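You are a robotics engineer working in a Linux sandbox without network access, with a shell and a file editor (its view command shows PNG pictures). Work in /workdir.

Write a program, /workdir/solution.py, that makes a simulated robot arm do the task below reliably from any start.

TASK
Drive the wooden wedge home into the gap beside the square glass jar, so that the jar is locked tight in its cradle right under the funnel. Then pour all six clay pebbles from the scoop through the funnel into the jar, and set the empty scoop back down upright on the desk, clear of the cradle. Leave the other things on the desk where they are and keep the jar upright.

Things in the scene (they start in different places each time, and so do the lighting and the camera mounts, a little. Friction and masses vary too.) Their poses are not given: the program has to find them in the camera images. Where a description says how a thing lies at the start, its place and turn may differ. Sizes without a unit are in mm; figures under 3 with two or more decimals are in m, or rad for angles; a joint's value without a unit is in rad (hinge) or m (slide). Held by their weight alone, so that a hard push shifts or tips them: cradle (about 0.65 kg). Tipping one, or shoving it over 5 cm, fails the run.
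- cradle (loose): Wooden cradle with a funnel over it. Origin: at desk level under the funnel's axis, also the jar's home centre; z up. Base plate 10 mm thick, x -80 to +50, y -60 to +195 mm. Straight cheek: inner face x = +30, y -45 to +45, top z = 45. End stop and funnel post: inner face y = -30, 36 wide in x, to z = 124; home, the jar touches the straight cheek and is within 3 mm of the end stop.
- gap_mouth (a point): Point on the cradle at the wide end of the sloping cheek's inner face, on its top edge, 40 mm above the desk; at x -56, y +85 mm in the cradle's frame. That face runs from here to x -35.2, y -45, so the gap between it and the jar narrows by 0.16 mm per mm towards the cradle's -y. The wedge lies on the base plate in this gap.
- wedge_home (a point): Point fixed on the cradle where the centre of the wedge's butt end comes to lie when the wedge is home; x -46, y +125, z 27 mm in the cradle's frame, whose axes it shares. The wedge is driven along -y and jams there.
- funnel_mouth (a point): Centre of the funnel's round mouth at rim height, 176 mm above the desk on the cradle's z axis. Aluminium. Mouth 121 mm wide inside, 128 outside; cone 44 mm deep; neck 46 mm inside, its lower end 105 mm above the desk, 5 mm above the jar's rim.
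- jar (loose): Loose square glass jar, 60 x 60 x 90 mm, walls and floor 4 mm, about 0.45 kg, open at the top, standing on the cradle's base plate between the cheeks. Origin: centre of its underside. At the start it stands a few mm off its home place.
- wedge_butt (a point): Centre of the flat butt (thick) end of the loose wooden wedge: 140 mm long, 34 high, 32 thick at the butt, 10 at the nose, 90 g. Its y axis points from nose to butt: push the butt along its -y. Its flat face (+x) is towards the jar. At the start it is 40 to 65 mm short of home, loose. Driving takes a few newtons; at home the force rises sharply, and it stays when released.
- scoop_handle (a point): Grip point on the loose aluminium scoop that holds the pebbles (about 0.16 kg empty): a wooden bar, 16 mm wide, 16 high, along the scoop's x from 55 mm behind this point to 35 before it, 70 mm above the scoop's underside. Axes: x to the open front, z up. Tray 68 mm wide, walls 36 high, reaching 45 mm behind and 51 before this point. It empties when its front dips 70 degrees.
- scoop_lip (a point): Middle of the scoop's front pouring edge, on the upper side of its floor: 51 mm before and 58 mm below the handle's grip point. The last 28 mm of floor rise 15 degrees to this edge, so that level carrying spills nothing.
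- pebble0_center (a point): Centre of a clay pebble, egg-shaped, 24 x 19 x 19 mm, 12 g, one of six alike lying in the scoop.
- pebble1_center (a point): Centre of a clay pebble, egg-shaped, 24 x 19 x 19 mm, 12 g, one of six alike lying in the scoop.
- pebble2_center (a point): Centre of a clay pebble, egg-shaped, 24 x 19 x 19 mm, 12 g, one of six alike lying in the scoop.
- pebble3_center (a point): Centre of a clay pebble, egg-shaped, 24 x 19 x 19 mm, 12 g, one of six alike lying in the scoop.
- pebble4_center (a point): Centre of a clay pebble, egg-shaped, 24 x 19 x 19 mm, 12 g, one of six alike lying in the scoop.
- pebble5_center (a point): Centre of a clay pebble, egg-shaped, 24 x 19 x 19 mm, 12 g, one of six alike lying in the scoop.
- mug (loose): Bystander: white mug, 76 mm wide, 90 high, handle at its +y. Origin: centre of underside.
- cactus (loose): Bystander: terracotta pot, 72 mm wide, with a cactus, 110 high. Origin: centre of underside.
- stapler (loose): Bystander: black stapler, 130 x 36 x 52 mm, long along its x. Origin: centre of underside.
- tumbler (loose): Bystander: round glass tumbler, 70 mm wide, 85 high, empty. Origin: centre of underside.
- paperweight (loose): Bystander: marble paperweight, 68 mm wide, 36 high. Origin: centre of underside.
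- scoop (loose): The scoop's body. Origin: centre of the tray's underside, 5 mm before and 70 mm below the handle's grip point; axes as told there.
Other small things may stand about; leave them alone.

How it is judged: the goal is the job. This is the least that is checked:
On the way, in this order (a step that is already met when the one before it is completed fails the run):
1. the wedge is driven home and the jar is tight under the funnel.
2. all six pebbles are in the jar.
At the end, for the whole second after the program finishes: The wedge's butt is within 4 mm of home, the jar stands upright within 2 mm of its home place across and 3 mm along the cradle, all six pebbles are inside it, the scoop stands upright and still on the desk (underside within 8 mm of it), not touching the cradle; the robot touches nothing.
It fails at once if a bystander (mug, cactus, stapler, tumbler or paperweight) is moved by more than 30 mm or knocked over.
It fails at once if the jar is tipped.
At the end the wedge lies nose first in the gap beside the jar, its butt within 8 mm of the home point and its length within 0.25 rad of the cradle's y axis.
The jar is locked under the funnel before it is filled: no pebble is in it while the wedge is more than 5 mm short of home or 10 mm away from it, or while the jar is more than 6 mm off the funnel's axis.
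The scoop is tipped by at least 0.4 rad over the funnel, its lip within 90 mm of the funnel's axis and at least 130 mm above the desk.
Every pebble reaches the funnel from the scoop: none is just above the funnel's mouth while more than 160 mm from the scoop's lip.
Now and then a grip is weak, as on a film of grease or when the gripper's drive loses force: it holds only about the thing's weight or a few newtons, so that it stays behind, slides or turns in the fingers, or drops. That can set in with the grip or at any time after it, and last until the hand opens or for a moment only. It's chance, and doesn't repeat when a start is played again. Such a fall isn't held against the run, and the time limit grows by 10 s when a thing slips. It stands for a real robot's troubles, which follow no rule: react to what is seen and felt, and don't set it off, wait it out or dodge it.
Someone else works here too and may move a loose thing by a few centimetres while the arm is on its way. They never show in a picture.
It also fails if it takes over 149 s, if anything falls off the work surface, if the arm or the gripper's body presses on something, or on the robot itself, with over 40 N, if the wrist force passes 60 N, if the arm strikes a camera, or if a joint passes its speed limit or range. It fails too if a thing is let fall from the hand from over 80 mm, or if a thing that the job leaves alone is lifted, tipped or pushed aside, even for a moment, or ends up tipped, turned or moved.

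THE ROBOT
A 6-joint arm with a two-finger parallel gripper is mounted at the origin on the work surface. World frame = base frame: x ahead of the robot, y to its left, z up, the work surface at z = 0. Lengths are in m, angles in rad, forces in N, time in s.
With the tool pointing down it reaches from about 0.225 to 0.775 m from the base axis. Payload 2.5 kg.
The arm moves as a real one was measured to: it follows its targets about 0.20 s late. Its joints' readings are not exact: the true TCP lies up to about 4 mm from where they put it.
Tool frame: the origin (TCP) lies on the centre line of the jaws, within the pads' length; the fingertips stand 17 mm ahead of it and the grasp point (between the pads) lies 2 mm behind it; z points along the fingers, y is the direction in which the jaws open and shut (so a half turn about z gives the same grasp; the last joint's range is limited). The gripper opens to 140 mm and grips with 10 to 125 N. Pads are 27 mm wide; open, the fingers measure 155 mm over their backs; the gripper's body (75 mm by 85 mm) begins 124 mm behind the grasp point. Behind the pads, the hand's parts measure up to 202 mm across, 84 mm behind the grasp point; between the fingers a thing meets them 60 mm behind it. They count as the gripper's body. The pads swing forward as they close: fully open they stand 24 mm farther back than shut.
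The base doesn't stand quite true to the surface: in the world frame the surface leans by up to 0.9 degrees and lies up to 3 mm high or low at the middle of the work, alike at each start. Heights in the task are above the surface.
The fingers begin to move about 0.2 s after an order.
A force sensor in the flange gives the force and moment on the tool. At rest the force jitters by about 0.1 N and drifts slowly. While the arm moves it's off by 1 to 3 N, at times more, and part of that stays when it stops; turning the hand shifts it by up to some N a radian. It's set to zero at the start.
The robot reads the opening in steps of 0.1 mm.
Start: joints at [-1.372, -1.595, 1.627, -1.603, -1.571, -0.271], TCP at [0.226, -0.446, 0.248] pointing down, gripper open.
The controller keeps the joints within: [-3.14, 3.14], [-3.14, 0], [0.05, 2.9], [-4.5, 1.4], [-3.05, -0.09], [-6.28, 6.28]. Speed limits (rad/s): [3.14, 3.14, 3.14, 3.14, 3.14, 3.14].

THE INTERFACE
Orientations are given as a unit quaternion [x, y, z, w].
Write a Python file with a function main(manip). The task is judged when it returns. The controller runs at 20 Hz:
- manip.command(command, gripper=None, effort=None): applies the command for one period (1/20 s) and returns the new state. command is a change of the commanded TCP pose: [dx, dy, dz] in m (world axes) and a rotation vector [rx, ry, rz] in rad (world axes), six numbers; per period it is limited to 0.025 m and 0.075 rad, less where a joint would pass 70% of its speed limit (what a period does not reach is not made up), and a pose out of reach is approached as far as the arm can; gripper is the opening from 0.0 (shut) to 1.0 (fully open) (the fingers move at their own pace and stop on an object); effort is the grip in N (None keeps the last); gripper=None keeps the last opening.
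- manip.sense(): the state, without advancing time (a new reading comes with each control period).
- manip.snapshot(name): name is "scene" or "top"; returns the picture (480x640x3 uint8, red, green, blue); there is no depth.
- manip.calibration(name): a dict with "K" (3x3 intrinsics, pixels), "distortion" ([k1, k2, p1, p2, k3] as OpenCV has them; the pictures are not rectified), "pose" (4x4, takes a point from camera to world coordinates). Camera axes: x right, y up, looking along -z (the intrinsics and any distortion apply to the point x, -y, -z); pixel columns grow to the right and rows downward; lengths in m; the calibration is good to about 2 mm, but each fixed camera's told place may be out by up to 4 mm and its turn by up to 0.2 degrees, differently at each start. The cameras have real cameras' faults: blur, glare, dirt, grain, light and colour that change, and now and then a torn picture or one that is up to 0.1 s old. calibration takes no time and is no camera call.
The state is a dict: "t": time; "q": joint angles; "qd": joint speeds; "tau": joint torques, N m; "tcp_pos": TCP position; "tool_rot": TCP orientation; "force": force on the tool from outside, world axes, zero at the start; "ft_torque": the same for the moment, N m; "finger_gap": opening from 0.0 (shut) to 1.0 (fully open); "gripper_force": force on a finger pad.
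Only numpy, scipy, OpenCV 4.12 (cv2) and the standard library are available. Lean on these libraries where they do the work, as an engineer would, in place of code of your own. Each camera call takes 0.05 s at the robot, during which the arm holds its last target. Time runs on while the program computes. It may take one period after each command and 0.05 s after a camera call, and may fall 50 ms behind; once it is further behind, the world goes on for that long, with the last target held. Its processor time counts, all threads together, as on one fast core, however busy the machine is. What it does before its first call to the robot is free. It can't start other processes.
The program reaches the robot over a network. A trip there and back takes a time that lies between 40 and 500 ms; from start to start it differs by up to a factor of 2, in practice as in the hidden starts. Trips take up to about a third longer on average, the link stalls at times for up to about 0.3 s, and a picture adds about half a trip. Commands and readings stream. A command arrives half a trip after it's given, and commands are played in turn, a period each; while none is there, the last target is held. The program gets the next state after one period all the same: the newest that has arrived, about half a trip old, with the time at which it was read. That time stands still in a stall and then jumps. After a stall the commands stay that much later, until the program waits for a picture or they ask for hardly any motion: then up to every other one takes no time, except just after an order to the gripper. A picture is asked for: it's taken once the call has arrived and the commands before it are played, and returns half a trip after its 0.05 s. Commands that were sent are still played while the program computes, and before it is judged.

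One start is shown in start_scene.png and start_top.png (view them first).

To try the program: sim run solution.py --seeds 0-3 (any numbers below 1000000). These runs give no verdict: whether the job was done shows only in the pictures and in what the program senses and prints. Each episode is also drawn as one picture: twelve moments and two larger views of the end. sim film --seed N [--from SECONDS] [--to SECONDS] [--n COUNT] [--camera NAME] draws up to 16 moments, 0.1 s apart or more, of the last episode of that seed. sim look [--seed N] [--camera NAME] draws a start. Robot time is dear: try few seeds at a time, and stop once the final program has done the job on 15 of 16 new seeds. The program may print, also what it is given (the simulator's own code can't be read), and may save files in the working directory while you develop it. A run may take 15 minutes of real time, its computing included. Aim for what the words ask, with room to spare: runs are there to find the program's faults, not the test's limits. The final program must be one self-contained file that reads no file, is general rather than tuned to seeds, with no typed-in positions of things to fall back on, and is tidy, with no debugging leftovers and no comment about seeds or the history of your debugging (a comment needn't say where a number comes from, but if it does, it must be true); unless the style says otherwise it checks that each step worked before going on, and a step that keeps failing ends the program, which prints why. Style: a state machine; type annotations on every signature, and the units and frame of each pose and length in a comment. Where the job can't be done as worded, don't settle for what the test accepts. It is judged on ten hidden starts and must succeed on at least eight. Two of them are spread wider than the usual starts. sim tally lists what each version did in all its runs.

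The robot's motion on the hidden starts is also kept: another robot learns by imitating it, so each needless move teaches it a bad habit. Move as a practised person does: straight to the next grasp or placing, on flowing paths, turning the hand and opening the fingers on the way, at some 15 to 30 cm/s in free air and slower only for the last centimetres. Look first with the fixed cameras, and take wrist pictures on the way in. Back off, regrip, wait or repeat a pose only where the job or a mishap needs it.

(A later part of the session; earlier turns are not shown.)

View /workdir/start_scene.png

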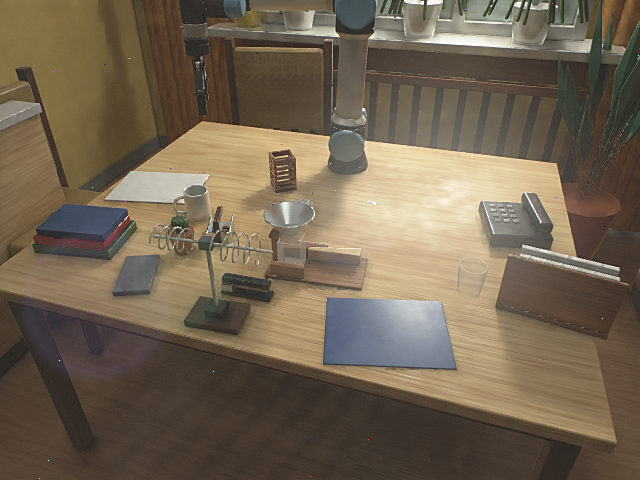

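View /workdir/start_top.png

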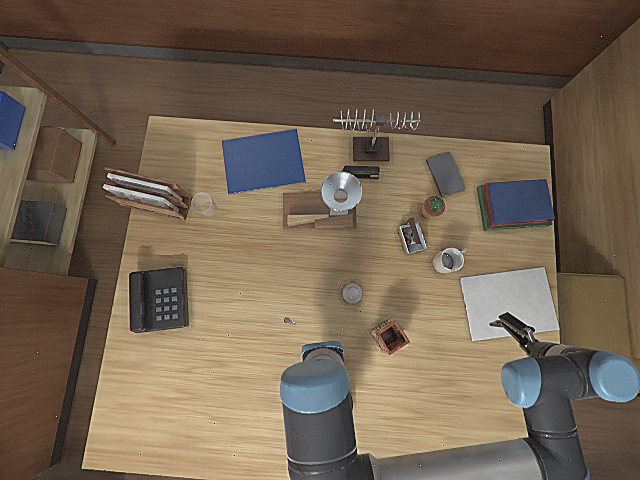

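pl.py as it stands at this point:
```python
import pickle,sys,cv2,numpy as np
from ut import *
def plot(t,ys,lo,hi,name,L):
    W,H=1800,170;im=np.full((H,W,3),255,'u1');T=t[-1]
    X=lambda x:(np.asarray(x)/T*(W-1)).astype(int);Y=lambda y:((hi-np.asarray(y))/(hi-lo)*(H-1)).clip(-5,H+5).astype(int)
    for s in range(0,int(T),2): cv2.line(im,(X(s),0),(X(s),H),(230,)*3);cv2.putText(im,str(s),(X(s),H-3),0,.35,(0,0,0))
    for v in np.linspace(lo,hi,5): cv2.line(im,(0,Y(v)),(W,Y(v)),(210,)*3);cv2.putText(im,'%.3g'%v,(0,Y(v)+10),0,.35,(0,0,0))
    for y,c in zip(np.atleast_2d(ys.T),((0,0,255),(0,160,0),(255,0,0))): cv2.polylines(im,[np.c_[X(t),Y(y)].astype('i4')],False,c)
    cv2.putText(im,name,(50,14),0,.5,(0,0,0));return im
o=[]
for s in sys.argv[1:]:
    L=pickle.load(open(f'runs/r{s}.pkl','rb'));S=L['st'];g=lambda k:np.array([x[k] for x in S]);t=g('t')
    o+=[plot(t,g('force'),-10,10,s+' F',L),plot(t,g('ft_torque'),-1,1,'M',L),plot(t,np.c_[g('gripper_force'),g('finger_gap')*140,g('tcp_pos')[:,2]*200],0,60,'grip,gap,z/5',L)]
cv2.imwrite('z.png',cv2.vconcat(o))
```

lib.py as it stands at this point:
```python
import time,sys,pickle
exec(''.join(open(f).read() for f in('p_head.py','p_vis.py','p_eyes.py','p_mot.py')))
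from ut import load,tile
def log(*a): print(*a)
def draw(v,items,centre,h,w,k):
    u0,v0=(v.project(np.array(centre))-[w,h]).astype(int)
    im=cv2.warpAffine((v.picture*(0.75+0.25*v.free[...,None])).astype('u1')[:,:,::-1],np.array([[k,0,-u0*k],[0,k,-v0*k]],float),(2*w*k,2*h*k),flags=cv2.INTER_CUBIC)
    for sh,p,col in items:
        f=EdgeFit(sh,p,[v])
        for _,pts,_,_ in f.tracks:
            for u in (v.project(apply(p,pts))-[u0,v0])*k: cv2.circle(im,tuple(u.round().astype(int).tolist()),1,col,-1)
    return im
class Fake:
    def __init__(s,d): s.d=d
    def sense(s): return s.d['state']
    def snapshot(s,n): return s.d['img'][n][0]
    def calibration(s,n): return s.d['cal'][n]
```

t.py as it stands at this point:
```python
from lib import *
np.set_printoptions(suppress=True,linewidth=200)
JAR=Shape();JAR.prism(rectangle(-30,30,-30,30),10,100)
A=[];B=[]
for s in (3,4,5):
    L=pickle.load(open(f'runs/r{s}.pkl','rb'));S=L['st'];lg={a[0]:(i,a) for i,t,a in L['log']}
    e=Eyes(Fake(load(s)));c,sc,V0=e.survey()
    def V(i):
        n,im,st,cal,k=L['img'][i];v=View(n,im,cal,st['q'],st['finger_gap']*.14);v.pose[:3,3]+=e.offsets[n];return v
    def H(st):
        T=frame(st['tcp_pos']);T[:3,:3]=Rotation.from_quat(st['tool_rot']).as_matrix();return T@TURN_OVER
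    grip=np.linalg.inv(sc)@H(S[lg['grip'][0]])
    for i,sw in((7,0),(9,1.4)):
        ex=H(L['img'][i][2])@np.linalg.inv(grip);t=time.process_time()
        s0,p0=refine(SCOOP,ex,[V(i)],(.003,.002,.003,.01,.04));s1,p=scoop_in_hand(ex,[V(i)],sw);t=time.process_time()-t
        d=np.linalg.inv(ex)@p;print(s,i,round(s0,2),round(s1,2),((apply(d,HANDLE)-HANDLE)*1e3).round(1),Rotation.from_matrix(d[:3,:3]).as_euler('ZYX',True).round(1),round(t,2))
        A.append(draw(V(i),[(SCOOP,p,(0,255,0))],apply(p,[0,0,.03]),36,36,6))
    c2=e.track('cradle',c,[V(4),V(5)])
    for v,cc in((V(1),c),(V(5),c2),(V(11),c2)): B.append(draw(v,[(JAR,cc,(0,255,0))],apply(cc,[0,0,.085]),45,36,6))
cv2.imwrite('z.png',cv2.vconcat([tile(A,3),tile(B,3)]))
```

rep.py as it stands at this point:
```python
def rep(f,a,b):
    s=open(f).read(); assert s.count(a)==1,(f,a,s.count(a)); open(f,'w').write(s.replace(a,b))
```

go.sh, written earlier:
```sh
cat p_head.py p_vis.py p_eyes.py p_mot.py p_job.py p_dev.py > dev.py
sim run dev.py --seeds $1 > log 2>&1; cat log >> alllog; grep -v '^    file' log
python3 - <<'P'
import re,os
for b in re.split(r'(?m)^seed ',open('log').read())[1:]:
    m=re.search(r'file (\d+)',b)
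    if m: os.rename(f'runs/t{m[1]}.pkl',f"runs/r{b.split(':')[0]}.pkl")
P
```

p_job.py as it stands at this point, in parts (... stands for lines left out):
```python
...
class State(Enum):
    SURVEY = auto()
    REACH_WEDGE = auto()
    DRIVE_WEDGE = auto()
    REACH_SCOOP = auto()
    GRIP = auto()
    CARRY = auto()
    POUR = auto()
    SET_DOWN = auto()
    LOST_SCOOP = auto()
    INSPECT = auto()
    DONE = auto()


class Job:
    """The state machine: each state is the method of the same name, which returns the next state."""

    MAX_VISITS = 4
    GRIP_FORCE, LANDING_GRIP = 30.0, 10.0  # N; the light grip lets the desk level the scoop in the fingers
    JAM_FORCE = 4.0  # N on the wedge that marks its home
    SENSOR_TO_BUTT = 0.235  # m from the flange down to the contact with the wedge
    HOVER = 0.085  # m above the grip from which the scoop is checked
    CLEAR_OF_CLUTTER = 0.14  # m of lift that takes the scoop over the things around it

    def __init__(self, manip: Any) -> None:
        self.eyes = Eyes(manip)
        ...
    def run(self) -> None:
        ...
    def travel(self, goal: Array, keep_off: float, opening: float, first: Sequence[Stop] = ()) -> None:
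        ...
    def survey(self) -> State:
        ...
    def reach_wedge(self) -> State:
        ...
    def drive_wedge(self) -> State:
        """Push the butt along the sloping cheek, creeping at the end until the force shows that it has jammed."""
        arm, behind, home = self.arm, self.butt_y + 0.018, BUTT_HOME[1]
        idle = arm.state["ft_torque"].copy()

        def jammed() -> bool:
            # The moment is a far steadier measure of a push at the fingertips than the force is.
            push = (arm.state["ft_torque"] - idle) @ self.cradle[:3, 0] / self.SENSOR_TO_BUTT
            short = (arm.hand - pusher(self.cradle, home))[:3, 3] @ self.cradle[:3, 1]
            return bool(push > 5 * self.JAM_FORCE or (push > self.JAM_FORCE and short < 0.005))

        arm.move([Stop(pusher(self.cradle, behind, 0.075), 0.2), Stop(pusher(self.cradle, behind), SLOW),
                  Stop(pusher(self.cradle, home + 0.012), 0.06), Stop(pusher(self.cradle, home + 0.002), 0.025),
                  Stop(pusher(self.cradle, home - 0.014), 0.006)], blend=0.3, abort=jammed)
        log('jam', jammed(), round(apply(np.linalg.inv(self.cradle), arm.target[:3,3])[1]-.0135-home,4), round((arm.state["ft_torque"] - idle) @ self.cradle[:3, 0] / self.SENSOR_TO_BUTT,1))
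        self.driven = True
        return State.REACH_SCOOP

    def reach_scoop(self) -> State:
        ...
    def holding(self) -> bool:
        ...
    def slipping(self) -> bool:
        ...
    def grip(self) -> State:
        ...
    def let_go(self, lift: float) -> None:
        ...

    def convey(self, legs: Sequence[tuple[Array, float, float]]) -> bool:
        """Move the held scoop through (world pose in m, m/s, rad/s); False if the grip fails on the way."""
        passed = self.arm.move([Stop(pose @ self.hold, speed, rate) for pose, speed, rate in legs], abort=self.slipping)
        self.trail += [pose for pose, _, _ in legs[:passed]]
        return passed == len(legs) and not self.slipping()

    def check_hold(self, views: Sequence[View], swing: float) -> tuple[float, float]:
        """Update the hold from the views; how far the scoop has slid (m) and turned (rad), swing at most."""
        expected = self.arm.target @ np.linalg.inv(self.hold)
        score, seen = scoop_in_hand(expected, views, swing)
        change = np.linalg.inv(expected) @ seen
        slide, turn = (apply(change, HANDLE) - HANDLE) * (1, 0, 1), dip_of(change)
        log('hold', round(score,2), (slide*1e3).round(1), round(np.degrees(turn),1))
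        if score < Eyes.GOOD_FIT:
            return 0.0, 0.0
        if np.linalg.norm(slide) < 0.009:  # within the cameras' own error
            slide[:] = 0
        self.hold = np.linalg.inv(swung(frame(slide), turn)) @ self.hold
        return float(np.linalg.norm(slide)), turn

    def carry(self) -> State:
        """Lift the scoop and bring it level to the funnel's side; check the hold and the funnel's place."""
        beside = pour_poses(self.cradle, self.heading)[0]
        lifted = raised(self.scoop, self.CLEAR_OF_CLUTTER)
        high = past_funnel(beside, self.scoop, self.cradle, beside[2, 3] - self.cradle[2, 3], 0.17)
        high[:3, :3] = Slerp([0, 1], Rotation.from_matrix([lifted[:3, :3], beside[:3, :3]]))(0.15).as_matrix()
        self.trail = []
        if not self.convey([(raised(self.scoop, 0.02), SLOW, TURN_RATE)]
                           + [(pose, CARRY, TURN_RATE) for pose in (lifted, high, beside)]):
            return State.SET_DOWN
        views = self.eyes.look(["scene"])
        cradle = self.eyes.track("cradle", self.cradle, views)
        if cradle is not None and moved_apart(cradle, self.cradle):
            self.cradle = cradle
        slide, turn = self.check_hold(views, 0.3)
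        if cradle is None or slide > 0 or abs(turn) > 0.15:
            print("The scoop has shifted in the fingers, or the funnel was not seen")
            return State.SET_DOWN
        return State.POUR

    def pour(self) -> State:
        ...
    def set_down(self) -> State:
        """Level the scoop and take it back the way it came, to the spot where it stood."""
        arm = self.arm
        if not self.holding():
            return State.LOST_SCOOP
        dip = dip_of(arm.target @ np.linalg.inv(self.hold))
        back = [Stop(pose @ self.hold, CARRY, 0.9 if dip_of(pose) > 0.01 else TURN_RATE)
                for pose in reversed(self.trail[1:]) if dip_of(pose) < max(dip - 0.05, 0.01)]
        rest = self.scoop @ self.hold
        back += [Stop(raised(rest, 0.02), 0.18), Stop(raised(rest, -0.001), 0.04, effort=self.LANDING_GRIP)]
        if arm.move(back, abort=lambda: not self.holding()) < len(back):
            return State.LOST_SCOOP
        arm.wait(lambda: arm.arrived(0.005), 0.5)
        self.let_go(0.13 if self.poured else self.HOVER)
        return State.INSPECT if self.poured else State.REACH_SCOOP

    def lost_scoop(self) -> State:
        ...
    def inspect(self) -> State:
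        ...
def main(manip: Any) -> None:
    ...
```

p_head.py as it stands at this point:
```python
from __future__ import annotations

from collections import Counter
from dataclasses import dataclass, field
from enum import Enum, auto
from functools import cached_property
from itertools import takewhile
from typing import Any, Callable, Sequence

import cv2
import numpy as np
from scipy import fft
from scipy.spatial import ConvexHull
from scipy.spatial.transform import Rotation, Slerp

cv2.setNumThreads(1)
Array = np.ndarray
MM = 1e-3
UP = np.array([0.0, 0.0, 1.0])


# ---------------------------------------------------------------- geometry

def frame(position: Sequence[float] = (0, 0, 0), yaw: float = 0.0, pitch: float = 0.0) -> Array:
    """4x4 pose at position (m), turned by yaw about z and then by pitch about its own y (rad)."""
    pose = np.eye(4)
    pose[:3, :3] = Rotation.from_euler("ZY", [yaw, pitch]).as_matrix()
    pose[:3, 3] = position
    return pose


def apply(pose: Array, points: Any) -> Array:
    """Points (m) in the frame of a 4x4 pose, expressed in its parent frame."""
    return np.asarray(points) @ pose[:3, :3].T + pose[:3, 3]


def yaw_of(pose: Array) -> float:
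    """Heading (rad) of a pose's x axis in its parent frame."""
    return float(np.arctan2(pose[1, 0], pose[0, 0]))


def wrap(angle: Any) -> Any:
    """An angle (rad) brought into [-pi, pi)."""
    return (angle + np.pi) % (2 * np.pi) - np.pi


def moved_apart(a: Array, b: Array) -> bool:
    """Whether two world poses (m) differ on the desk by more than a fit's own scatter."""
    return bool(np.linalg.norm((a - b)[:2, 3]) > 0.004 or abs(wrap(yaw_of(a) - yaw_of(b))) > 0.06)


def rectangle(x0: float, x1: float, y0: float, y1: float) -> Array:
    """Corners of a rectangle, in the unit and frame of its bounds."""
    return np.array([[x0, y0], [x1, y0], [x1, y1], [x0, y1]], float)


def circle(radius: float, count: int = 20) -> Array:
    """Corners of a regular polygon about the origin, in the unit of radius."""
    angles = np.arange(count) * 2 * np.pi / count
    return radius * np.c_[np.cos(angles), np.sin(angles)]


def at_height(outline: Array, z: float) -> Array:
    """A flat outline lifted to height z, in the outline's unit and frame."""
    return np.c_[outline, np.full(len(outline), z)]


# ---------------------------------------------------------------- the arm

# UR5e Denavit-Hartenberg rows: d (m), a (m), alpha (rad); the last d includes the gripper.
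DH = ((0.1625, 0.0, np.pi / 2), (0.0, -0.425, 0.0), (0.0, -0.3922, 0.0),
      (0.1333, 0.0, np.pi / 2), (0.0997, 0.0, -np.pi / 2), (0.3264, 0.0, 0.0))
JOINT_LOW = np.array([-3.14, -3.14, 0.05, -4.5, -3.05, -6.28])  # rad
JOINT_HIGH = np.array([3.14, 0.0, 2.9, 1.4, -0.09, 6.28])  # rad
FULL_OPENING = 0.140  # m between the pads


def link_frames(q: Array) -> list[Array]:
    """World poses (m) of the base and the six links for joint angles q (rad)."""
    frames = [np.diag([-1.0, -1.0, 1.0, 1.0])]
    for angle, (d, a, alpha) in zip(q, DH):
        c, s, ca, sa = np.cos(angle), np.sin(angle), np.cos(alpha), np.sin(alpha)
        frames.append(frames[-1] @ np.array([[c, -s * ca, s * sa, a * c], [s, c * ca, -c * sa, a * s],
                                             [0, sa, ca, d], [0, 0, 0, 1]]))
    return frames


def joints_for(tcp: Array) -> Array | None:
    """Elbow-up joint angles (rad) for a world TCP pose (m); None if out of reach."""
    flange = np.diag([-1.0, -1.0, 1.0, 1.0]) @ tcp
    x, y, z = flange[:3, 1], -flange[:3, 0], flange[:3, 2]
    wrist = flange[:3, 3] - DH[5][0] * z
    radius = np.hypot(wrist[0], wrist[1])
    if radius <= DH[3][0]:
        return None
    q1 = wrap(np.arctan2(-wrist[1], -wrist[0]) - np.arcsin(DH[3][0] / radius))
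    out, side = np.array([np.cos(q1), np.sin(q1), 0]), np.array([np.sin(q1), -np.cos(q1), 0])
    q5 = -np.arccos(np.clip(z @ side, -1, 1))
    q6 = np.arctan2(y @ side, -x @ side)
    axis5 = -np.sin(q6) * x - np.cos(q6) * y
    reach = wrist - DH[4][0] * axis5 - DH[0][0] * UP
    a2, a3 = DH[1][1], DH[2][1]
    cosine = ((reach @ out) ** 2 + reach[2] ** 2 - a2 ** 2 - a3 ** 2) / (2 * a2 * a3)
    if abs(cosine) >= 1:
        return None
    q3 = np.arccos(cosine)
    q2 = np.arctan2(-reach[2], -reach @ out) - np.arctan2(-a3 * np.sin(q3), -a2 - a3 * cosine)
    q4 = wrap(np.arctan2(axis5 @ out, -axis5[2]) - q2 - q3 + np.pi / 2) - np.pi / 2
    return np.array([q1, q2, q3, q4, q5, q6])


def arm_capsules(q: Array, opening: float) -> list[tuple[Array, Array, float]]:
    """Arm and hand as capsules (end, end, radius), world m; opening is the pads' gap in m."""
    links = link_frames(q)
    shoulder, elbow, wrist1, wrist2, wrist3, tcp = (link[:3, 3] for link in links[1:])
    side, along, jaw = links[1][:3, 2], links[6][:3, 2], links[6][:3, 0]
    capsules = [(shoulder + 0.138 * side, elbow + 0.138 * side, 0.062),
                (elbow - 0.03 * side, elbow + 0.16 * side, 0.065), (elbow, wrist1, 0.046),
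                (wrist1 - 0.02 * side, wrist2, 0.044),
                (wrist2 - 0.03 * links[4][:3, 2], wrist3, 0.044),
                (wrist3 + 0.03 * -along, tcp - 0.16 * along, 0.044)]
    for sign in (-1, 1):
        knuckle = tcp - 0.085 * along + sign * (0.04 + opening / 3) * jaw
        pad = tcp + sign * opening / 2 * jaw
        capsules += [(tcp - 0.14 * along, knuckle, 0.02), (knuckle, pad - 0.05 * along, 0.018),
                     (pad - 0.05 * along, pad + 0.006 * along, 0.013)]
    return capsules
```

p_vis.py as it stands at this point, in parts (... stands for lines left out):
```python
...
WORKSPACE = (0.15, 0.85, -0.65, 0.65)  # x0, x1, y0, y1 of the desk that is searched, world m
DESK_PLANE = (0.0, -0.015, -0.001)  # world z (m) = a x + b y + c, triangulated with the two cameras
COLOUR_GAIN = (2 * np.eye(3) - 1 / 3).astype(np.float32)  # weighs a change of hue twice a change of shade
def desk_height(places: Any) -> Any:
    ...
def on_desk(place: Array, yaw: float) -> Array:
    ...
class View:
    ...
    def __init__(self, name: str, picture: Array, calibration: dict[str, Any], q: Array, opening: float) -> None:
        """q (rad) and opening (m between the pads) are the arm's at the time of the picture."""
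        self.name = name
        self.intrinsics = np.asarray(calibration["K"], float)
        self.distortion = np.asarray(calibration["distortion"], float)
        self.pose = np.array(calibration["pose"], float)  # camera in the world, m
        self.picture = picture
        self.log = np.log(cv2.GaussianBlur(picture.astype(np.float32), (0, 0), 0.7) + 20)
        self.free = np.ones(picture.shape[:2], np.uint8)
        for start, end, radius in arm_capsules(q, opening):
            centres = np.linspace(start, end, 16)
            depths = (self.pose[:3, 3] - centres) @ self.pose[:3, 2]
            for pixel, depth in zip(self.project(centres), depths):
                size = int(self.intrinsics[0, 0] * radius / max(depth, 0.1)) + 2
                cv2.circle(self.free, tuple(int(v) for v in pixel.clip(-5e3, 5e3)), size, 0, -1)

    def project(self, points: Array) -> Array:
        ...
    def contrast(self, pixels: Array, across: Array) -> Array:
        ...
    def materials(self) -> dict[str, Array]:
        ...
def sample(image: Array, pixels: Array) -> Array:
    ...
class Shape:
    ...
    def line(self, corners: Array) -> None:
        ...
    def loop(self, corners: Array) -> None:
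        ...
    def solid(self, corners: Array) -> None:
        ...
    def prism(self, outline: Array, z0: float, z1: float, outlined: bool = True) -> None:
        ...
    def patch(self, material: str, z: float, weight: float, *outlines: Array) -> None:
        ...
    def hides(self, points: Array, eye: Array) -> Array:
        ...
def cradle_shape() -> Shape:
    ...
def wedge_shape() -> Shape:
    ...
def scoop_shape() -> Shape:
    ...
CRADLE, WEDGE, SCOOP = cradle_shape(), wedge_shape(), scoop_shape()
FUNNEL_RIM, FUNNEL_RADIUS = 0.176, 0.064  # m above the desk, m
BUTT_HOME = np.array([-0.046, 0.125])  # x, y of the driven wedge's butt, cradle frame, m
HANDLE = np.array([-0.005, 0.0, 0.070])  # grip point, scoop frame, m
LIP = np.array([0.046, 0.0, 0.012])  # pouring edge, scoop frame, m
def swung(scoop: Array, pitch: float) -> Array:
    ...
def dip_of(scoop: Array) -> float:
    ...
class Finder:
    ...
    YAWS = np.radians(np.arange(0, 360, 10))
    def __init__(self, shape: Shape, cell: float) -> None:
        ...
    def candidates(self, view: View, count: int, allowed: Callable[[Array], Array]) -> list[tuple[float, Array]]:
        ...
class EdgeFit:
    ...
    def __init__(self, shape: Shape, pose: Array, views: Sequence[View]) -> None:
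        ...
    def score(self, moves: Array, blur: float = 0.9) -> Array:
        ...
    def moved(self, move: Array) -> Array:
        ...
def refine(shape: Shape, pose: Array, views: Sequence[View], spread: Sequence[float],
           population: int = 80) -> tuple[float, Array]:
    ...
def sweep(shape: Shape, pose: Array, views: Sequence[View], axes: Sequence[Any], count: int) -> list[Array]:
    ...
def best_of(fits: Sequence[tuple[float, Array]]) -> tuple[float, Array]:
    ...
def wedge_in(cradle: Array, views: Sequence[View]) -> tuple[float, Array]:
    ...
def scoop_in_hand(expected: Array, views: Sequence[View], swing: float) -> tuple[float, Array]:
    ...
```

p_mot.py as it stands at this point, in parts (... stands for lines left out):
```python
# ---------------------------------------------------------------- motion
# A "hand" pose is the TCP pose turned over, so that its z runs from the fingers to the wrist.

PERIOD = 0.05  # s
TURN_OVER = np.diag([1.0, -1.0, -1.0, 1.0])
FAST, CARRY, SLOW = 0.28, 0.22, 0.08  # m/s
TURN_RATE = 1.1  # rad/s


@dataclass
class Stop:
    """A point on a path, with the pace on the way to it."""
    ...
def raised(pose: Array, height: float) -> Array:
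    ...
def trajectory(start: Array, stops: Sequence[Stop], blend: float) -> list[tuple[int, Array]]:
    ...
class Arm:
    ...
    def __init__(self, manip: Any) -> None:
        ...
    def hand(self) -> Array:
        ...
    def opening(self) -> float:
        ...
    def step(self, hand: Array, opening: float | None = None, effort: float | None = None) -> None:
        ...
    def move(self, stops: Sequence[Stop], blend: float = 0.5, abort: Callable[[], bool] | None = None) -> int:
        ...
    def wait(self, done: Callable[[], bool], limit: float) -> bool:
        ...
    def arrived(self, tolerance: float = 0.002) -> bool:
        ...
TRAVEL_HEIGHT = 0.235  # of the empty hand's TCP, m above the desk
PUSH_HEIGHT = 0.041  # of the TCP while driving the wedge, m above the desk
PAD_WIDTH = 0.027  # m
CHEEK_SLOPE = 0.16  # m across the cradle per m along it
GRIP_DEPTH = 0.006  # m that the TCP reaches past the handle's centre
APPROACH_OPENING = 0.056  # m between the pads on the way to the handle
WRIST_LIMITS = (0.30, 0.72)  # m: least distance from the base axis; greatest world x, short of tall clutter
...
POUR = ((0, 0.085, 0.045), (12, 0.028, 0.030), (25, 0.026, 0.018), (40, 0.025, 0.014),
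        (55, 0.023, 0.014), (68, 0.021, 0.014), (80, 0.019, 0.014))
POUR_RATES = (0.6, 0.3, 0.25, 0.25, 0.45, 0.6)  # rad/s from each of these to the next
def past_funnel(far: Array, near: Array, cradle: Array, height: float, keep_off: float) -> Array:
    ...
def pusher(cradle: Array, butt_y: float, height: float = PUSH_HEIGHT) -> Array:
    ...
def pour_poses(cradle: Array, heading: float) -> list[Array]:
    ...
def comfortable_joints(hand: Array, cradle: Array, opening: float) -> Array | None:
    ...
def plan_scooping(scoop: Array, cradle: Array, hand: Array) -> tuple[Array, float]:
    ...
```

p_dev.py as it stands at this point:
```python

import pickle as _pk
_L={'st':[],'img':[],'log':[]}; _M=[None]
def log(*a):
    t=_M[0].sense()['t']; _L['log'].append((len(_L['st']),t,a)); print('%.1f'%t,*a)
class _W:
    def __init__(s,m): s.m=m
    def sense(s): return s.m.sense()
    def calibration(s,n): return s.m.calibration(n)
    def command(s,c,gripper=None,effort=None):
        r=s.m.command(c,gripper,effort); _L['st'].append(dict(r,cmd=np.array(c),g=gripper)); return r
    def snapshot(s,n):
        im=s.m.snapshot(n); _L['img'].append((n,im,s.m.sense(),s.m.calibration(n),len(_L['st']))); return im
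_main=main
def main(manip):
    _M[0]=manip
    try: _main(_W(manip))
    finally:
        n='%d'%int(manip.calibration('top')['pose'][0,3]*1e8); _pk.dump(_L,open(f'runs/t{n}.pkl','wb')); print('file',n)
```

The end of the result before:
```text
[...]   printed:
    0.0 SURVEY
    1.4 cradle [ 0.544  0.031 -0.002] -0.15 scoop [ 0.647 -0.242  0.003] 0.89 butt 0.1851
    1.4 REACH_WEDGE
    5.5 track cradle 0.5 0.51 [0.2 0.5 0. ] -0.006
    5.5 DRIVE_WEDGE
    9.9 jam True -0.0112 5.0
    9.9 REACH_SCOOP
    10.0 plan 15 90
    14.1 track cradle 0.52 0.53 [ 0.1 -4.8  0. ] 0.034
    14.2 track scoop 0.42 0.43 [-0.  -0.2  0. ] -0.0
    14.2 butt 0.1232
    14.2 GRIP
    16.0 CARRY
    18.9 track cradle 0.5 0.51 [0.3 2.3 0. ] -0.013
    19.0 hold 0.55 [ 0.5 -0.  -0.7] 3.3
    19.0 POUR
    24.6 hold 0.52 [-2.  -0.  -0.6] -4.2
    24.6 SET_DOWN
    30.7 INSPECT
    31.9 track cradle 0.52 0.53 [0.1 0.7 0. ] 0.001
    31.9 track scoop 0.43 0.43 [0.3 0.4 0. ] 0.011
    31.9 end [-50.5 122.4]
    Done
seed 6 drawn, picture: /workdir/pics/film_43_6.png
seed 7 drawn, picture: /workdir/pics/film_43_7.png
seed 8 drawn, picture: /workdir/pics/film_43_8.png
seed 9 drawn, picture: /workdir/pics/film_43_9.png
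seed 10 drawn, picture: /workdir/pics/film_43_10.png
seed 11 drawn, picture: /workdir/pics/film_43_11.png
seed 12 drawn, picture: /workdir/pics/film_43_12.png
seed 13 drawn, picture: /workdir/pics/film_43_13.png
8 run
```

```bash
cd /workdir; ls runs; python3 pl.py 8 10 12; cat > t.py <<'E'
from lib import *
np.set_printoptions(suppress=True,linewidth=250)
for s in range(8,14):
    L=pickle.load(open(f'runs/r{s}.pkl','rb'));S=L['st'];lg={a[0]:(i,a) for i,t,a in L['log'][::-1]}
    c=frame(lg['cradle'][1][1],lg['cradle'][1][2]);i0=lg['DRIVE_WEDGE'][0];m0=S[i0]['ft_torque']
    R=np.array([[(apply(np.linalg.inv(c),x['tcp_pos'])[1]-.1385)*1e3,(x['ft_torque']-m0)@c[:3,0]/.235,-(x['ft_torque']-m0)@c[:3,1]/.235] for x in S[i0+20:lg['jam'][0]+10]])
    g=np.r_[40:10:-5,10:-12:-1.]
    if s==8: print(g)
    for k in(1,2): print(s,np.interp(-g,-R[:,0],R[:,k]).round(1))
E
python3 t.py; sim film --seed 7 --from 15.5 --to 20 --n 12
```

View /workdir/z.png

```text
r10.pkl
r11.pkl
r12.pkl
r13.pkl
r3.pkl
r4.pkl
r5.pkl
r8.pkl
r9.pkl
[ 40.  35.  30.  25.  20.  15.  10.   9.   8.   7.   6.   5.   4.   3.   2.   1.   0.  -1.  -2.  -3.  -4.  -5.  -6.  -7.  -8.  -9. -10. -11.]
8 [0.3 0.3 0.3 0.8 0.8 0.8 1.2 1.2 1.3 1.2 1.2 1.2 1.1 1.1 1.1 1.2 1.1 3.1 3.5 3.6 3.5 3.6 3.6 3.6 3.7 3.7 3.6 3.7]
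8 [-0.  -0.   0.   0.6  0.7  0.6  1.1  1.1  1.   1.   1.   0.9  0.8  0.9  1.   1.   1.   0.1 -0.6 -0.7 -0.7 -0.6 -0.6 -0.6 -0.6 -0.7 -0.6 -0.7]
9 [0.4 0.4 0.4 2.  1.6 1.7 1.  1.  1.  1.4 1.6 1.6 1.6 1.6 1.6 1.6 1.5 1.5 1.6 1.6 4.  4.2 4.3 4.3 4.3 4.3 4.3 4.3]
9 [-0.   0.1  0.   1.7  1.4  1.6  0.9  0.9  0.9  1.3  1.5  1.5  1.5  1.6  1.4  1.4  1.4  1.4  1.4  1.4 -0.2 -0.7 -0.8 -0.8 -0.7 -0.7 -0.7 -0.7]
10 [0.4 0.4 0.4 2.  1.8 1.8 2.  2.  2.  2.1 2.1 2.  2.  2.1 2.1 2.2 2.  2.  2.1 2.1 2.1 2.2 4.5 4.8 4.7 4.8 4.8 4.9]
10 [ 0.1  0.1  0.1  1.7  1.6  1.6  1.6  1.7  1.7  1.8  1.8  1.9  1.9  1.9  1.9  1.9  1.6  1.8  1.9  1.8  1.9  1.9  0.  -0.6 -0.6 -0.6 -0.7 -0.7]
11 [0.3 0.4 1.1 1.2 0.8 0.6 0.6 0.7 1.  0.9 1.  1.  0.9 1.  1.  0.8 3.1 3.2 3.2 3.3 3.3 3.3 3.3 3.3 3.4 3.4 3.4 3.4]
11 [-0.   0.1  0.8  1.   0.7  0.5  0.5  0.6  0.7  0.7  0.9  1.   0.8  1.   0.9  0.8 -0.4 -0.7 -0.7 -0.7 -0.7 -0.8 -0.7 -0.7 -0.7 -0.7 -0.7 -0.7]
12 [0.2 0.2 0.3 1.  1.3 1.4 0.6 0.6 0.6 0.6 0.6 0.6 0.8 1.1 1.  1.1 1.2 1.1 1.3 1.4 1.4 1.3 3.7 3.8 3.9 3.9 3.9 4. ]
12 [-0.   0.1  0.   0.7  1.4  1.6  0.8  0.8  0.8  0.8  0.7  0.8  1.   1.2  1.2  1.4  1.5  1.3  1.4  1.4  1.4  1.5 -0.4 -0.7 -0.7 -0.7 -0.6 -0.6]
13 [0.5 0.5 0.5 2.2 2.3 2.8 3.  3.1 3.1 2.9 2.8 3.1 3.3 3.1 3.4 3.5 3.5 3.6 3.6 3.5 3.6 3.7 3.8 6.3 6.7 6.8 6.6 6.6]
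13 [ 0.  -0.   0.1  1.6  1.8  2.2  2.   2.3  2.4  2.3  2.1  2.2  2.5  2.3  2.3  2.4  2.4  2.4  2.4  2.4  2.4  2.5  2.5  0.3 -0.7 -0.9 -0.9 -0.9]
picture: /workdir/pics/part_0_7.png
```

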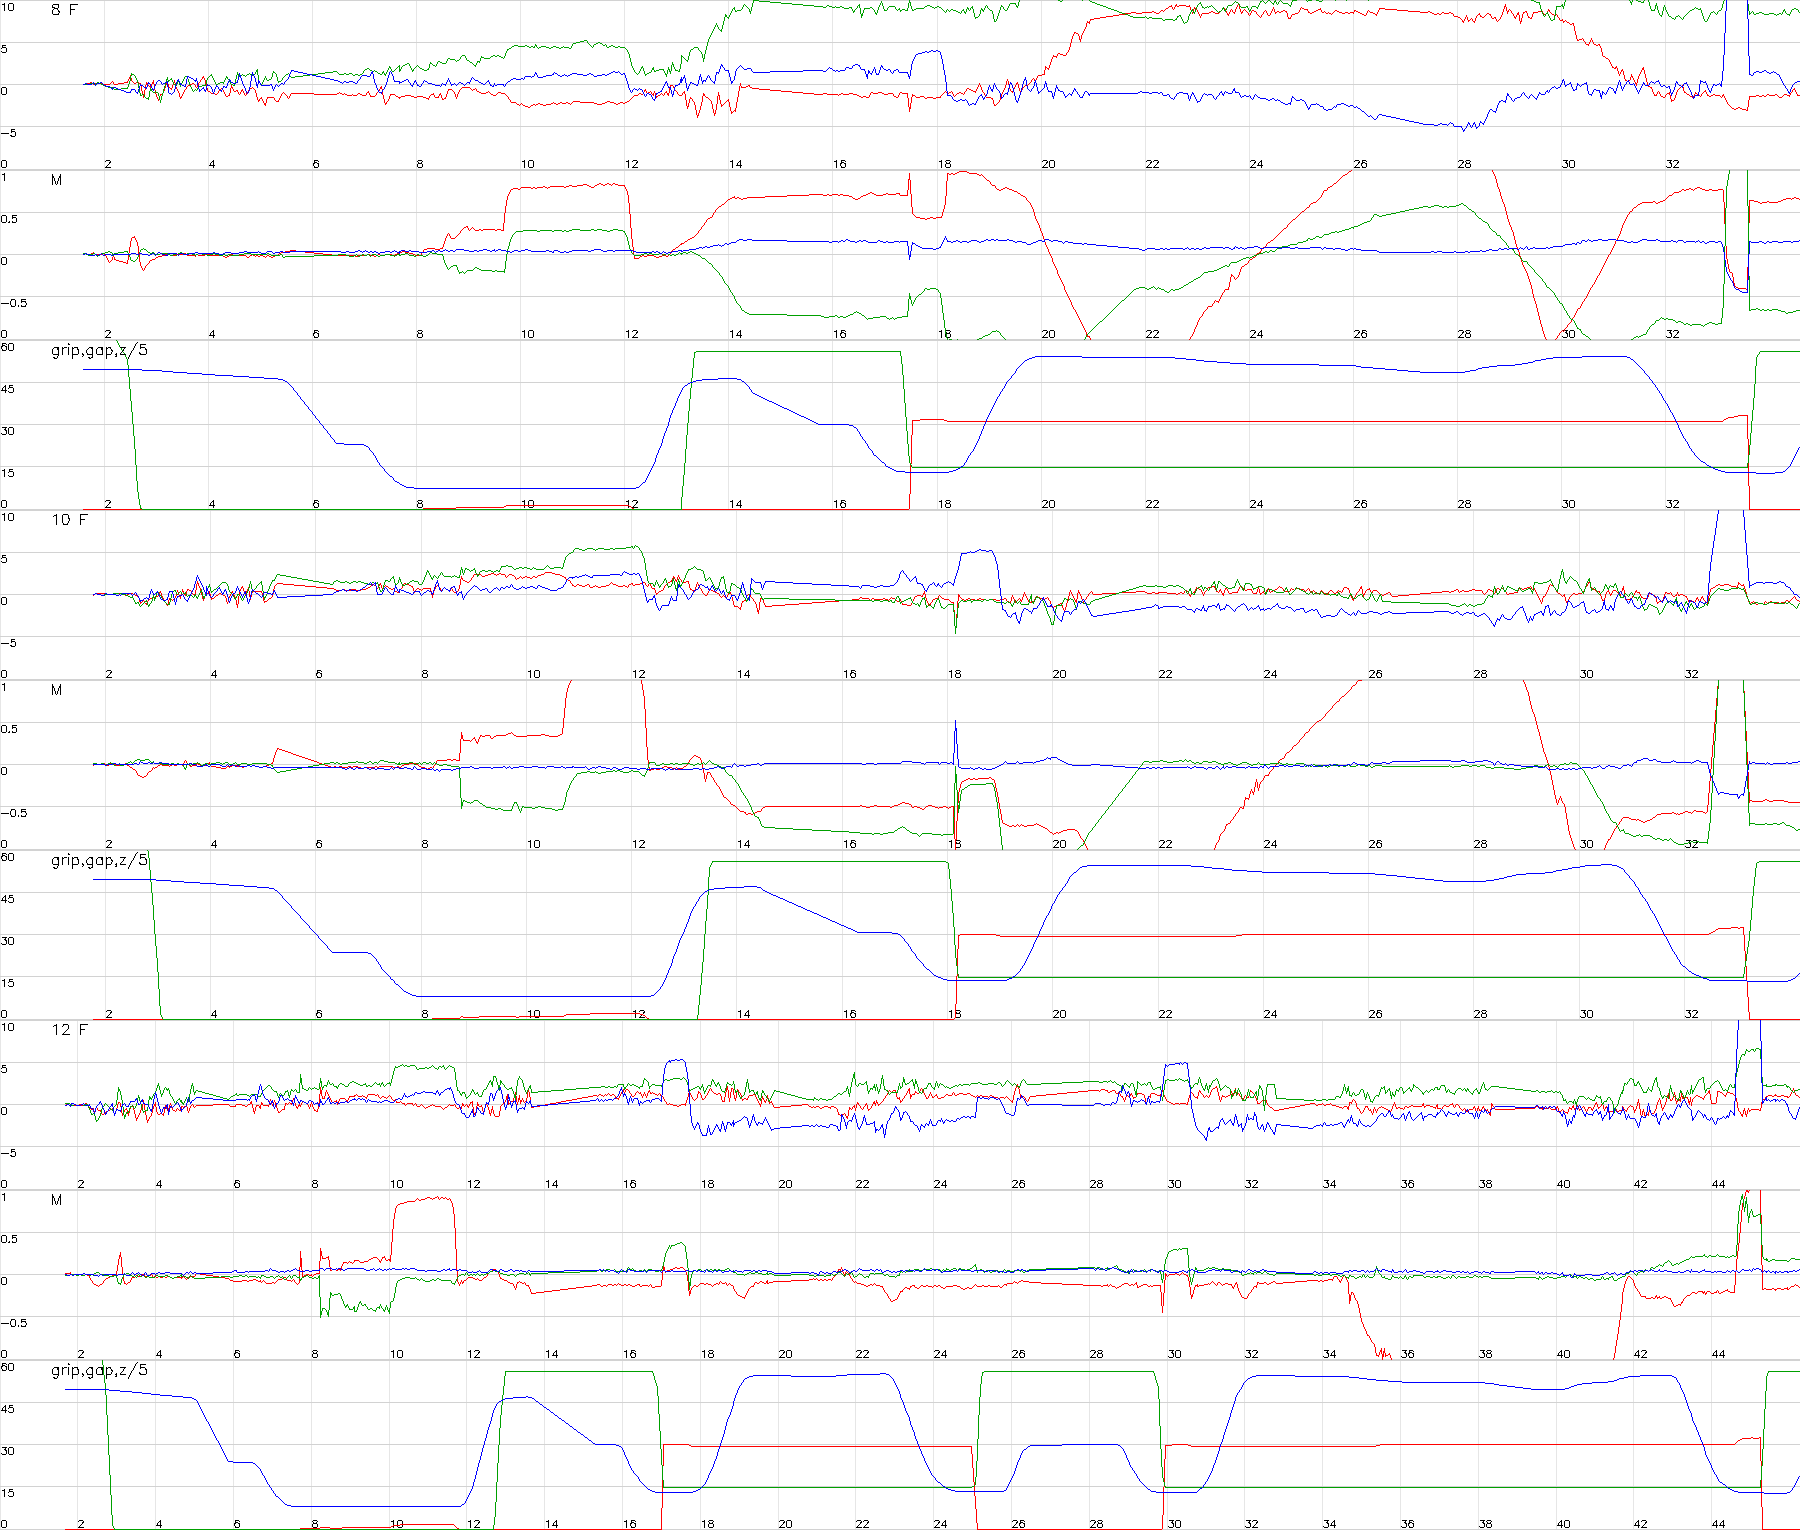

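View /workdir/pics/part_0_7.png

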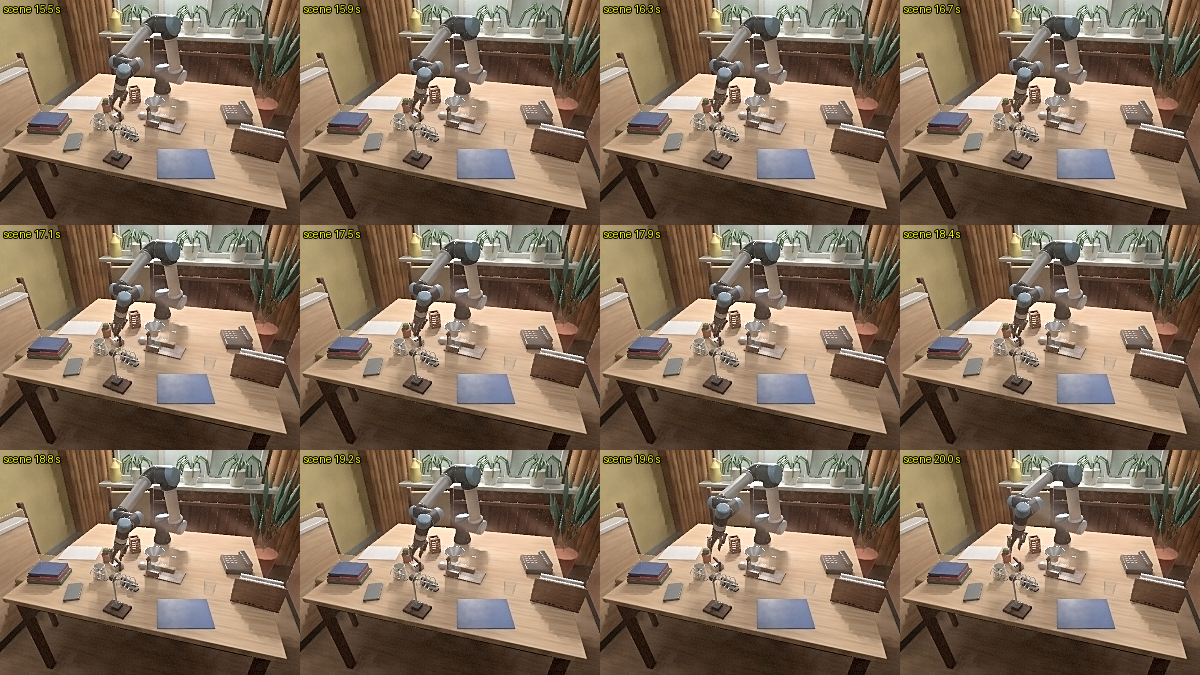

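```bash
cd /workdir; python3 - <<'E'
from rep import rep
rep('p_job.py',"JAM_FORCE = 4.0  # N on the wedge that marks its home","JAM_RISE, PUSH_LIMIT = 1.5, 20.0  # N: the sharp rise of the push that marks home; the most that is pushed")
rep('p_job.py',"""        idle = arm.state["ft_torque"].copy()
""","""        idle, pushes = arm.state["ft_torque"].copy(), deque(maxlen=10)
""")
rep('p_job.py',"""            push = (arm.state["ft_torque"] - idle) @ self.cradle[:3, 0] / self.SENSOR_TO_BUTT
""","""            pushes.append((arm.state["ft_torque"] - idle) @ self.cradle[:3, 0] / self.SENSOR_TO_BUTT)
""")
rep('p_job.py',"push > 5 * self.JAM_FORCE or (push > self.JAM_FORCE and short < 0.005)","pushes[-1] > self.PUSH_LIMIT or (short < 0.007 and pushes[-1] - pushes[0] > self.JAM_RISE)")
rep('p_job.py',"home + 0.002), 0.025","home), 0.025")
rep('p_job.py',"home - 0.014), 0.006","home - 0.016), 0.007")
rep('p_head.py',"import Counter","import Counter, deque")
s=open('p_job.py').read();a=s.index("    def check_hold");b=s.index("    def carry")
s=s[:a]+'''    def check_hold(self, views: Sequence[View], swing: float) -> tuple[float, float]:
        """Update the hold from the views; how far the scoop has sunk (m) and turned (rad) in it, swing at most."""
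        expected = views[0].hand @ np.linalg.inv(self.hold)
        score, seen = scoop_in_hand(expected, views, swing)
        sunk, turn = (apply(expected, HANDLE) - apply(seen, HANDLE))[2], dip_of(np.linalg.inv(expected) @ seen)
        log('hold', round(score,2), ((apply(seen, HANDLE) - apply(expected, HANDLE))*1e3).round(1), round(np.degrees(turn),1))
        if score < Eyes.GOOD_FIT:
            return 0.0, 0.0
        if sunk < 0.010:  # within the camera's own error
            sunk = 0.0
        self.hold = np.linalg.inv(swung(raised(expected, -sunk), turn)) @ views[0].hand
        return float(sunk), turn

'''+s[b:]
s=s.replace("slide, turn = self","sunk, turn = self").replace("or slide > 0","or sunk > 0")
open('p_job.py','w').write(s)
rep('p_job.py',"""        back += [Stop(raised(rest, 0.02), 0.18), Stop(raised(rest, -0.001), 0.04, effort=self.LANDING_GRIP)]
""","""        if arm.target[2, 3] > rest[2, 3] + 0.02:
            back.append(Stop(raised(rest, 0.02), 0.18))
        back.append(Stop(raised(rest, 0.001), 0.04, opening=0.002, effort=self.LANDING_GRIP))
""")
rep('p_vis.py',"        self.name = name\n","        self.name = name\n        self.hand = link_frames(q)[-1] @ frame(yaw=-np.pi / 2) @ TURN_OVER  # world pose, m\n")
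rep('p_mot.py',"""# A "hand" pose is the TCP pose turned over, so that its z runs from the fingers to the wrist.
""","")
rep('p_mot.py',"TURN_OVER = np.diag([1.0, -1.0, -1.0, 1.0])\n","")
rep('p_head.py',"FULL_OPENING = 0.140  # m between the pads\n","""FULL_OPENING = 0.140  # m between the pads
# A "hand" pose is the TCP pose turned over, so that its z runs from the fingers to the wrist.
TURN_OVER = np.diag([1.0, -1.0, -1.0, 1.0])
""")
rep('p_dev.py',"print('%.1f'%t,*a)","""print('%.1f'%t,*a)
    if a[0]=='SET_DOWN' or a[0]=='SURVEY':
        n='%d'%int(_M[0].calibration('top')['pose'][0,3]*1e8); _pk.dump(_L,open(f'runs/t{n}.pkl','wb')); print('file',n)""")
E
cat > t.py <<'E'
from lib import *
JAR=Shape();JAR.prism(rectangle(-30,30,-30,30),10,100);B=[]
for s in map(int,sys.argv[1:]):
    L=pickle.load(open(f'runs/r{s}.pkl','rb'))
    def V(i):
        n,im,st,cal,k=L['img'][i];v=View(n,im,cal,st['q'],st['finger_gap']*.14);return v
    lg={a[0]:(i,a) for i,t,a in L['log']};c=frame(lg['cradle'][1][1],lg['cradle'][1][2]);v=V(-1)
    st=np.arange(-.05,.05,.003)
    c=best_of([refine(CRADLE,p,[v],(.003,.003,0,.02,0),300) for p in sweep(CRADLE,c,[v],(st,st,0,(-.1,-.05,0,.05,.1),0),3)])[1]
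    B.append(draw(v,[],apply(c,[0,0.03,.095]),42,42,5))
    B.append(draw(v,[(JAR,c,(0,255,0)),(WEDGE,c@frame((-.046,.125,0)),(0,255,0))],apply(c,[0,0.03,.095]),42,42,5))
cv2.imwrite('z2.png',tile(B,4))
E
cp t.py jar.py; python3 jar.py 8 9 10 11 12 13;  bash go.sh 6-7
```

View /workdir/z2.png

```text
seed 6: ran (35.73 s, 0.69 s of it while the program computed)
  peaks (forces smoothed over 0.04 s; joint_speed as a share of its limit): {'wrist_N': 3.44, 'joint_speed': 0.39}
  printed:
    0.0 SURVEY
    1.4 cradle [ 0.621  0.206 -0.004] 0.24 scoop [ 0.474 -0.355  0.004] -0.21 butt 0.1763
    1.4 REACH_WEDGE
    5.8 track cradle 0.52 0.5 [ 0.2 -0.3  0. ] -0.016
    5.8 DRIVE_WEDGE
    9.0 jam True -0.0072 3.0
    9.0 REACH_SCOOP
    9.1 plan 15 105
    14.2 track cradle 0.51 0.5 [ 1.9 -2.9  0. ] 0.016
    14.3 track scoop 0.44 0.46 [-2.2 -0.5  0. ] -0.021
    14.3 butt 0.1247
    14.3 GRIP
    16.2 CARRY
    20.1 track cradle 0.51 0.5 [ 0.  -0.5  0. ] -0.013
    20.4 hold 0.52 [-0.9 -4.3  1.4] 0.6
    20.4 POUR
    25.8 hold 0.57 [ 3.9 -3.9  7.6] -5.5
    25.8 SET_DOWN
    33.0 INSPECT
    34.2 track cradle 0.51 0.5 [0.1 0.1 0. ] 0.001
    34.3 track scoop 0.44 0.46 [-1.3  1.   0. ] 0.002
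    34.3 end [-41.4 124.5]
    Done
seed 7: ran (33.54 s, 0.71 s of it while the program computed)
  peaks (forces smoothed over 0.04 s; joint_speed as a share of its limit): {'wrist_N': 4.51, 'joint_speed': 0.33}
  printed:
    0.0 SURVEY
    1.2 cradle [ 0.489  0.071 -0.002] -0.19 scoop [ 0.486 -0.215  0.002] -2.26 butt 0.1745
    1.2 REACH_WEDGE
    5.4 track cradle 0.52 0.49 [ 0.4 -0.3  0. ] 0.0
    5.4 DRIVE_WEDGE
    8.7 jam True -0.0081 2.3
    8.7 REACH_SCOOP
    8.8 plan 30 285
    13.1 track cradle 0.52 0.5 [-0.5 -3.6  0. ] 0.014
    13.1 track scoop 0.45 0.46 [0.4 0.7 0. ] -0.01
    13.1 butt 0.1223
    13.1 GRIP
    14.8 CARRY
    18.6 track cradle 0.51 0.49 [ 2.  -2.9  0. ] 0.025
    18.7 hold 0.56 [ -0.6 -10.    1.4] 2.3
    18.7 POUR
    24.1 hold 0.49 [0.1 4.6 1.5] -4.4
    24.1 SET_DOWN
    30.9 INSPECT
    32.0 track cradle 0.52 0.5 [-0. -0.  0.] -0.001
    32.1 track scoop 0.47 0.46 [1.8 0.8 0. ] -0.017
    32.1 end [-46.5 122.4]
    Done
seed 6 drawn, picture: /workdir/pics/film_45_6.png
seed 7 drawn, picture: /workdir/pics/film_45_7.png
2 run
```

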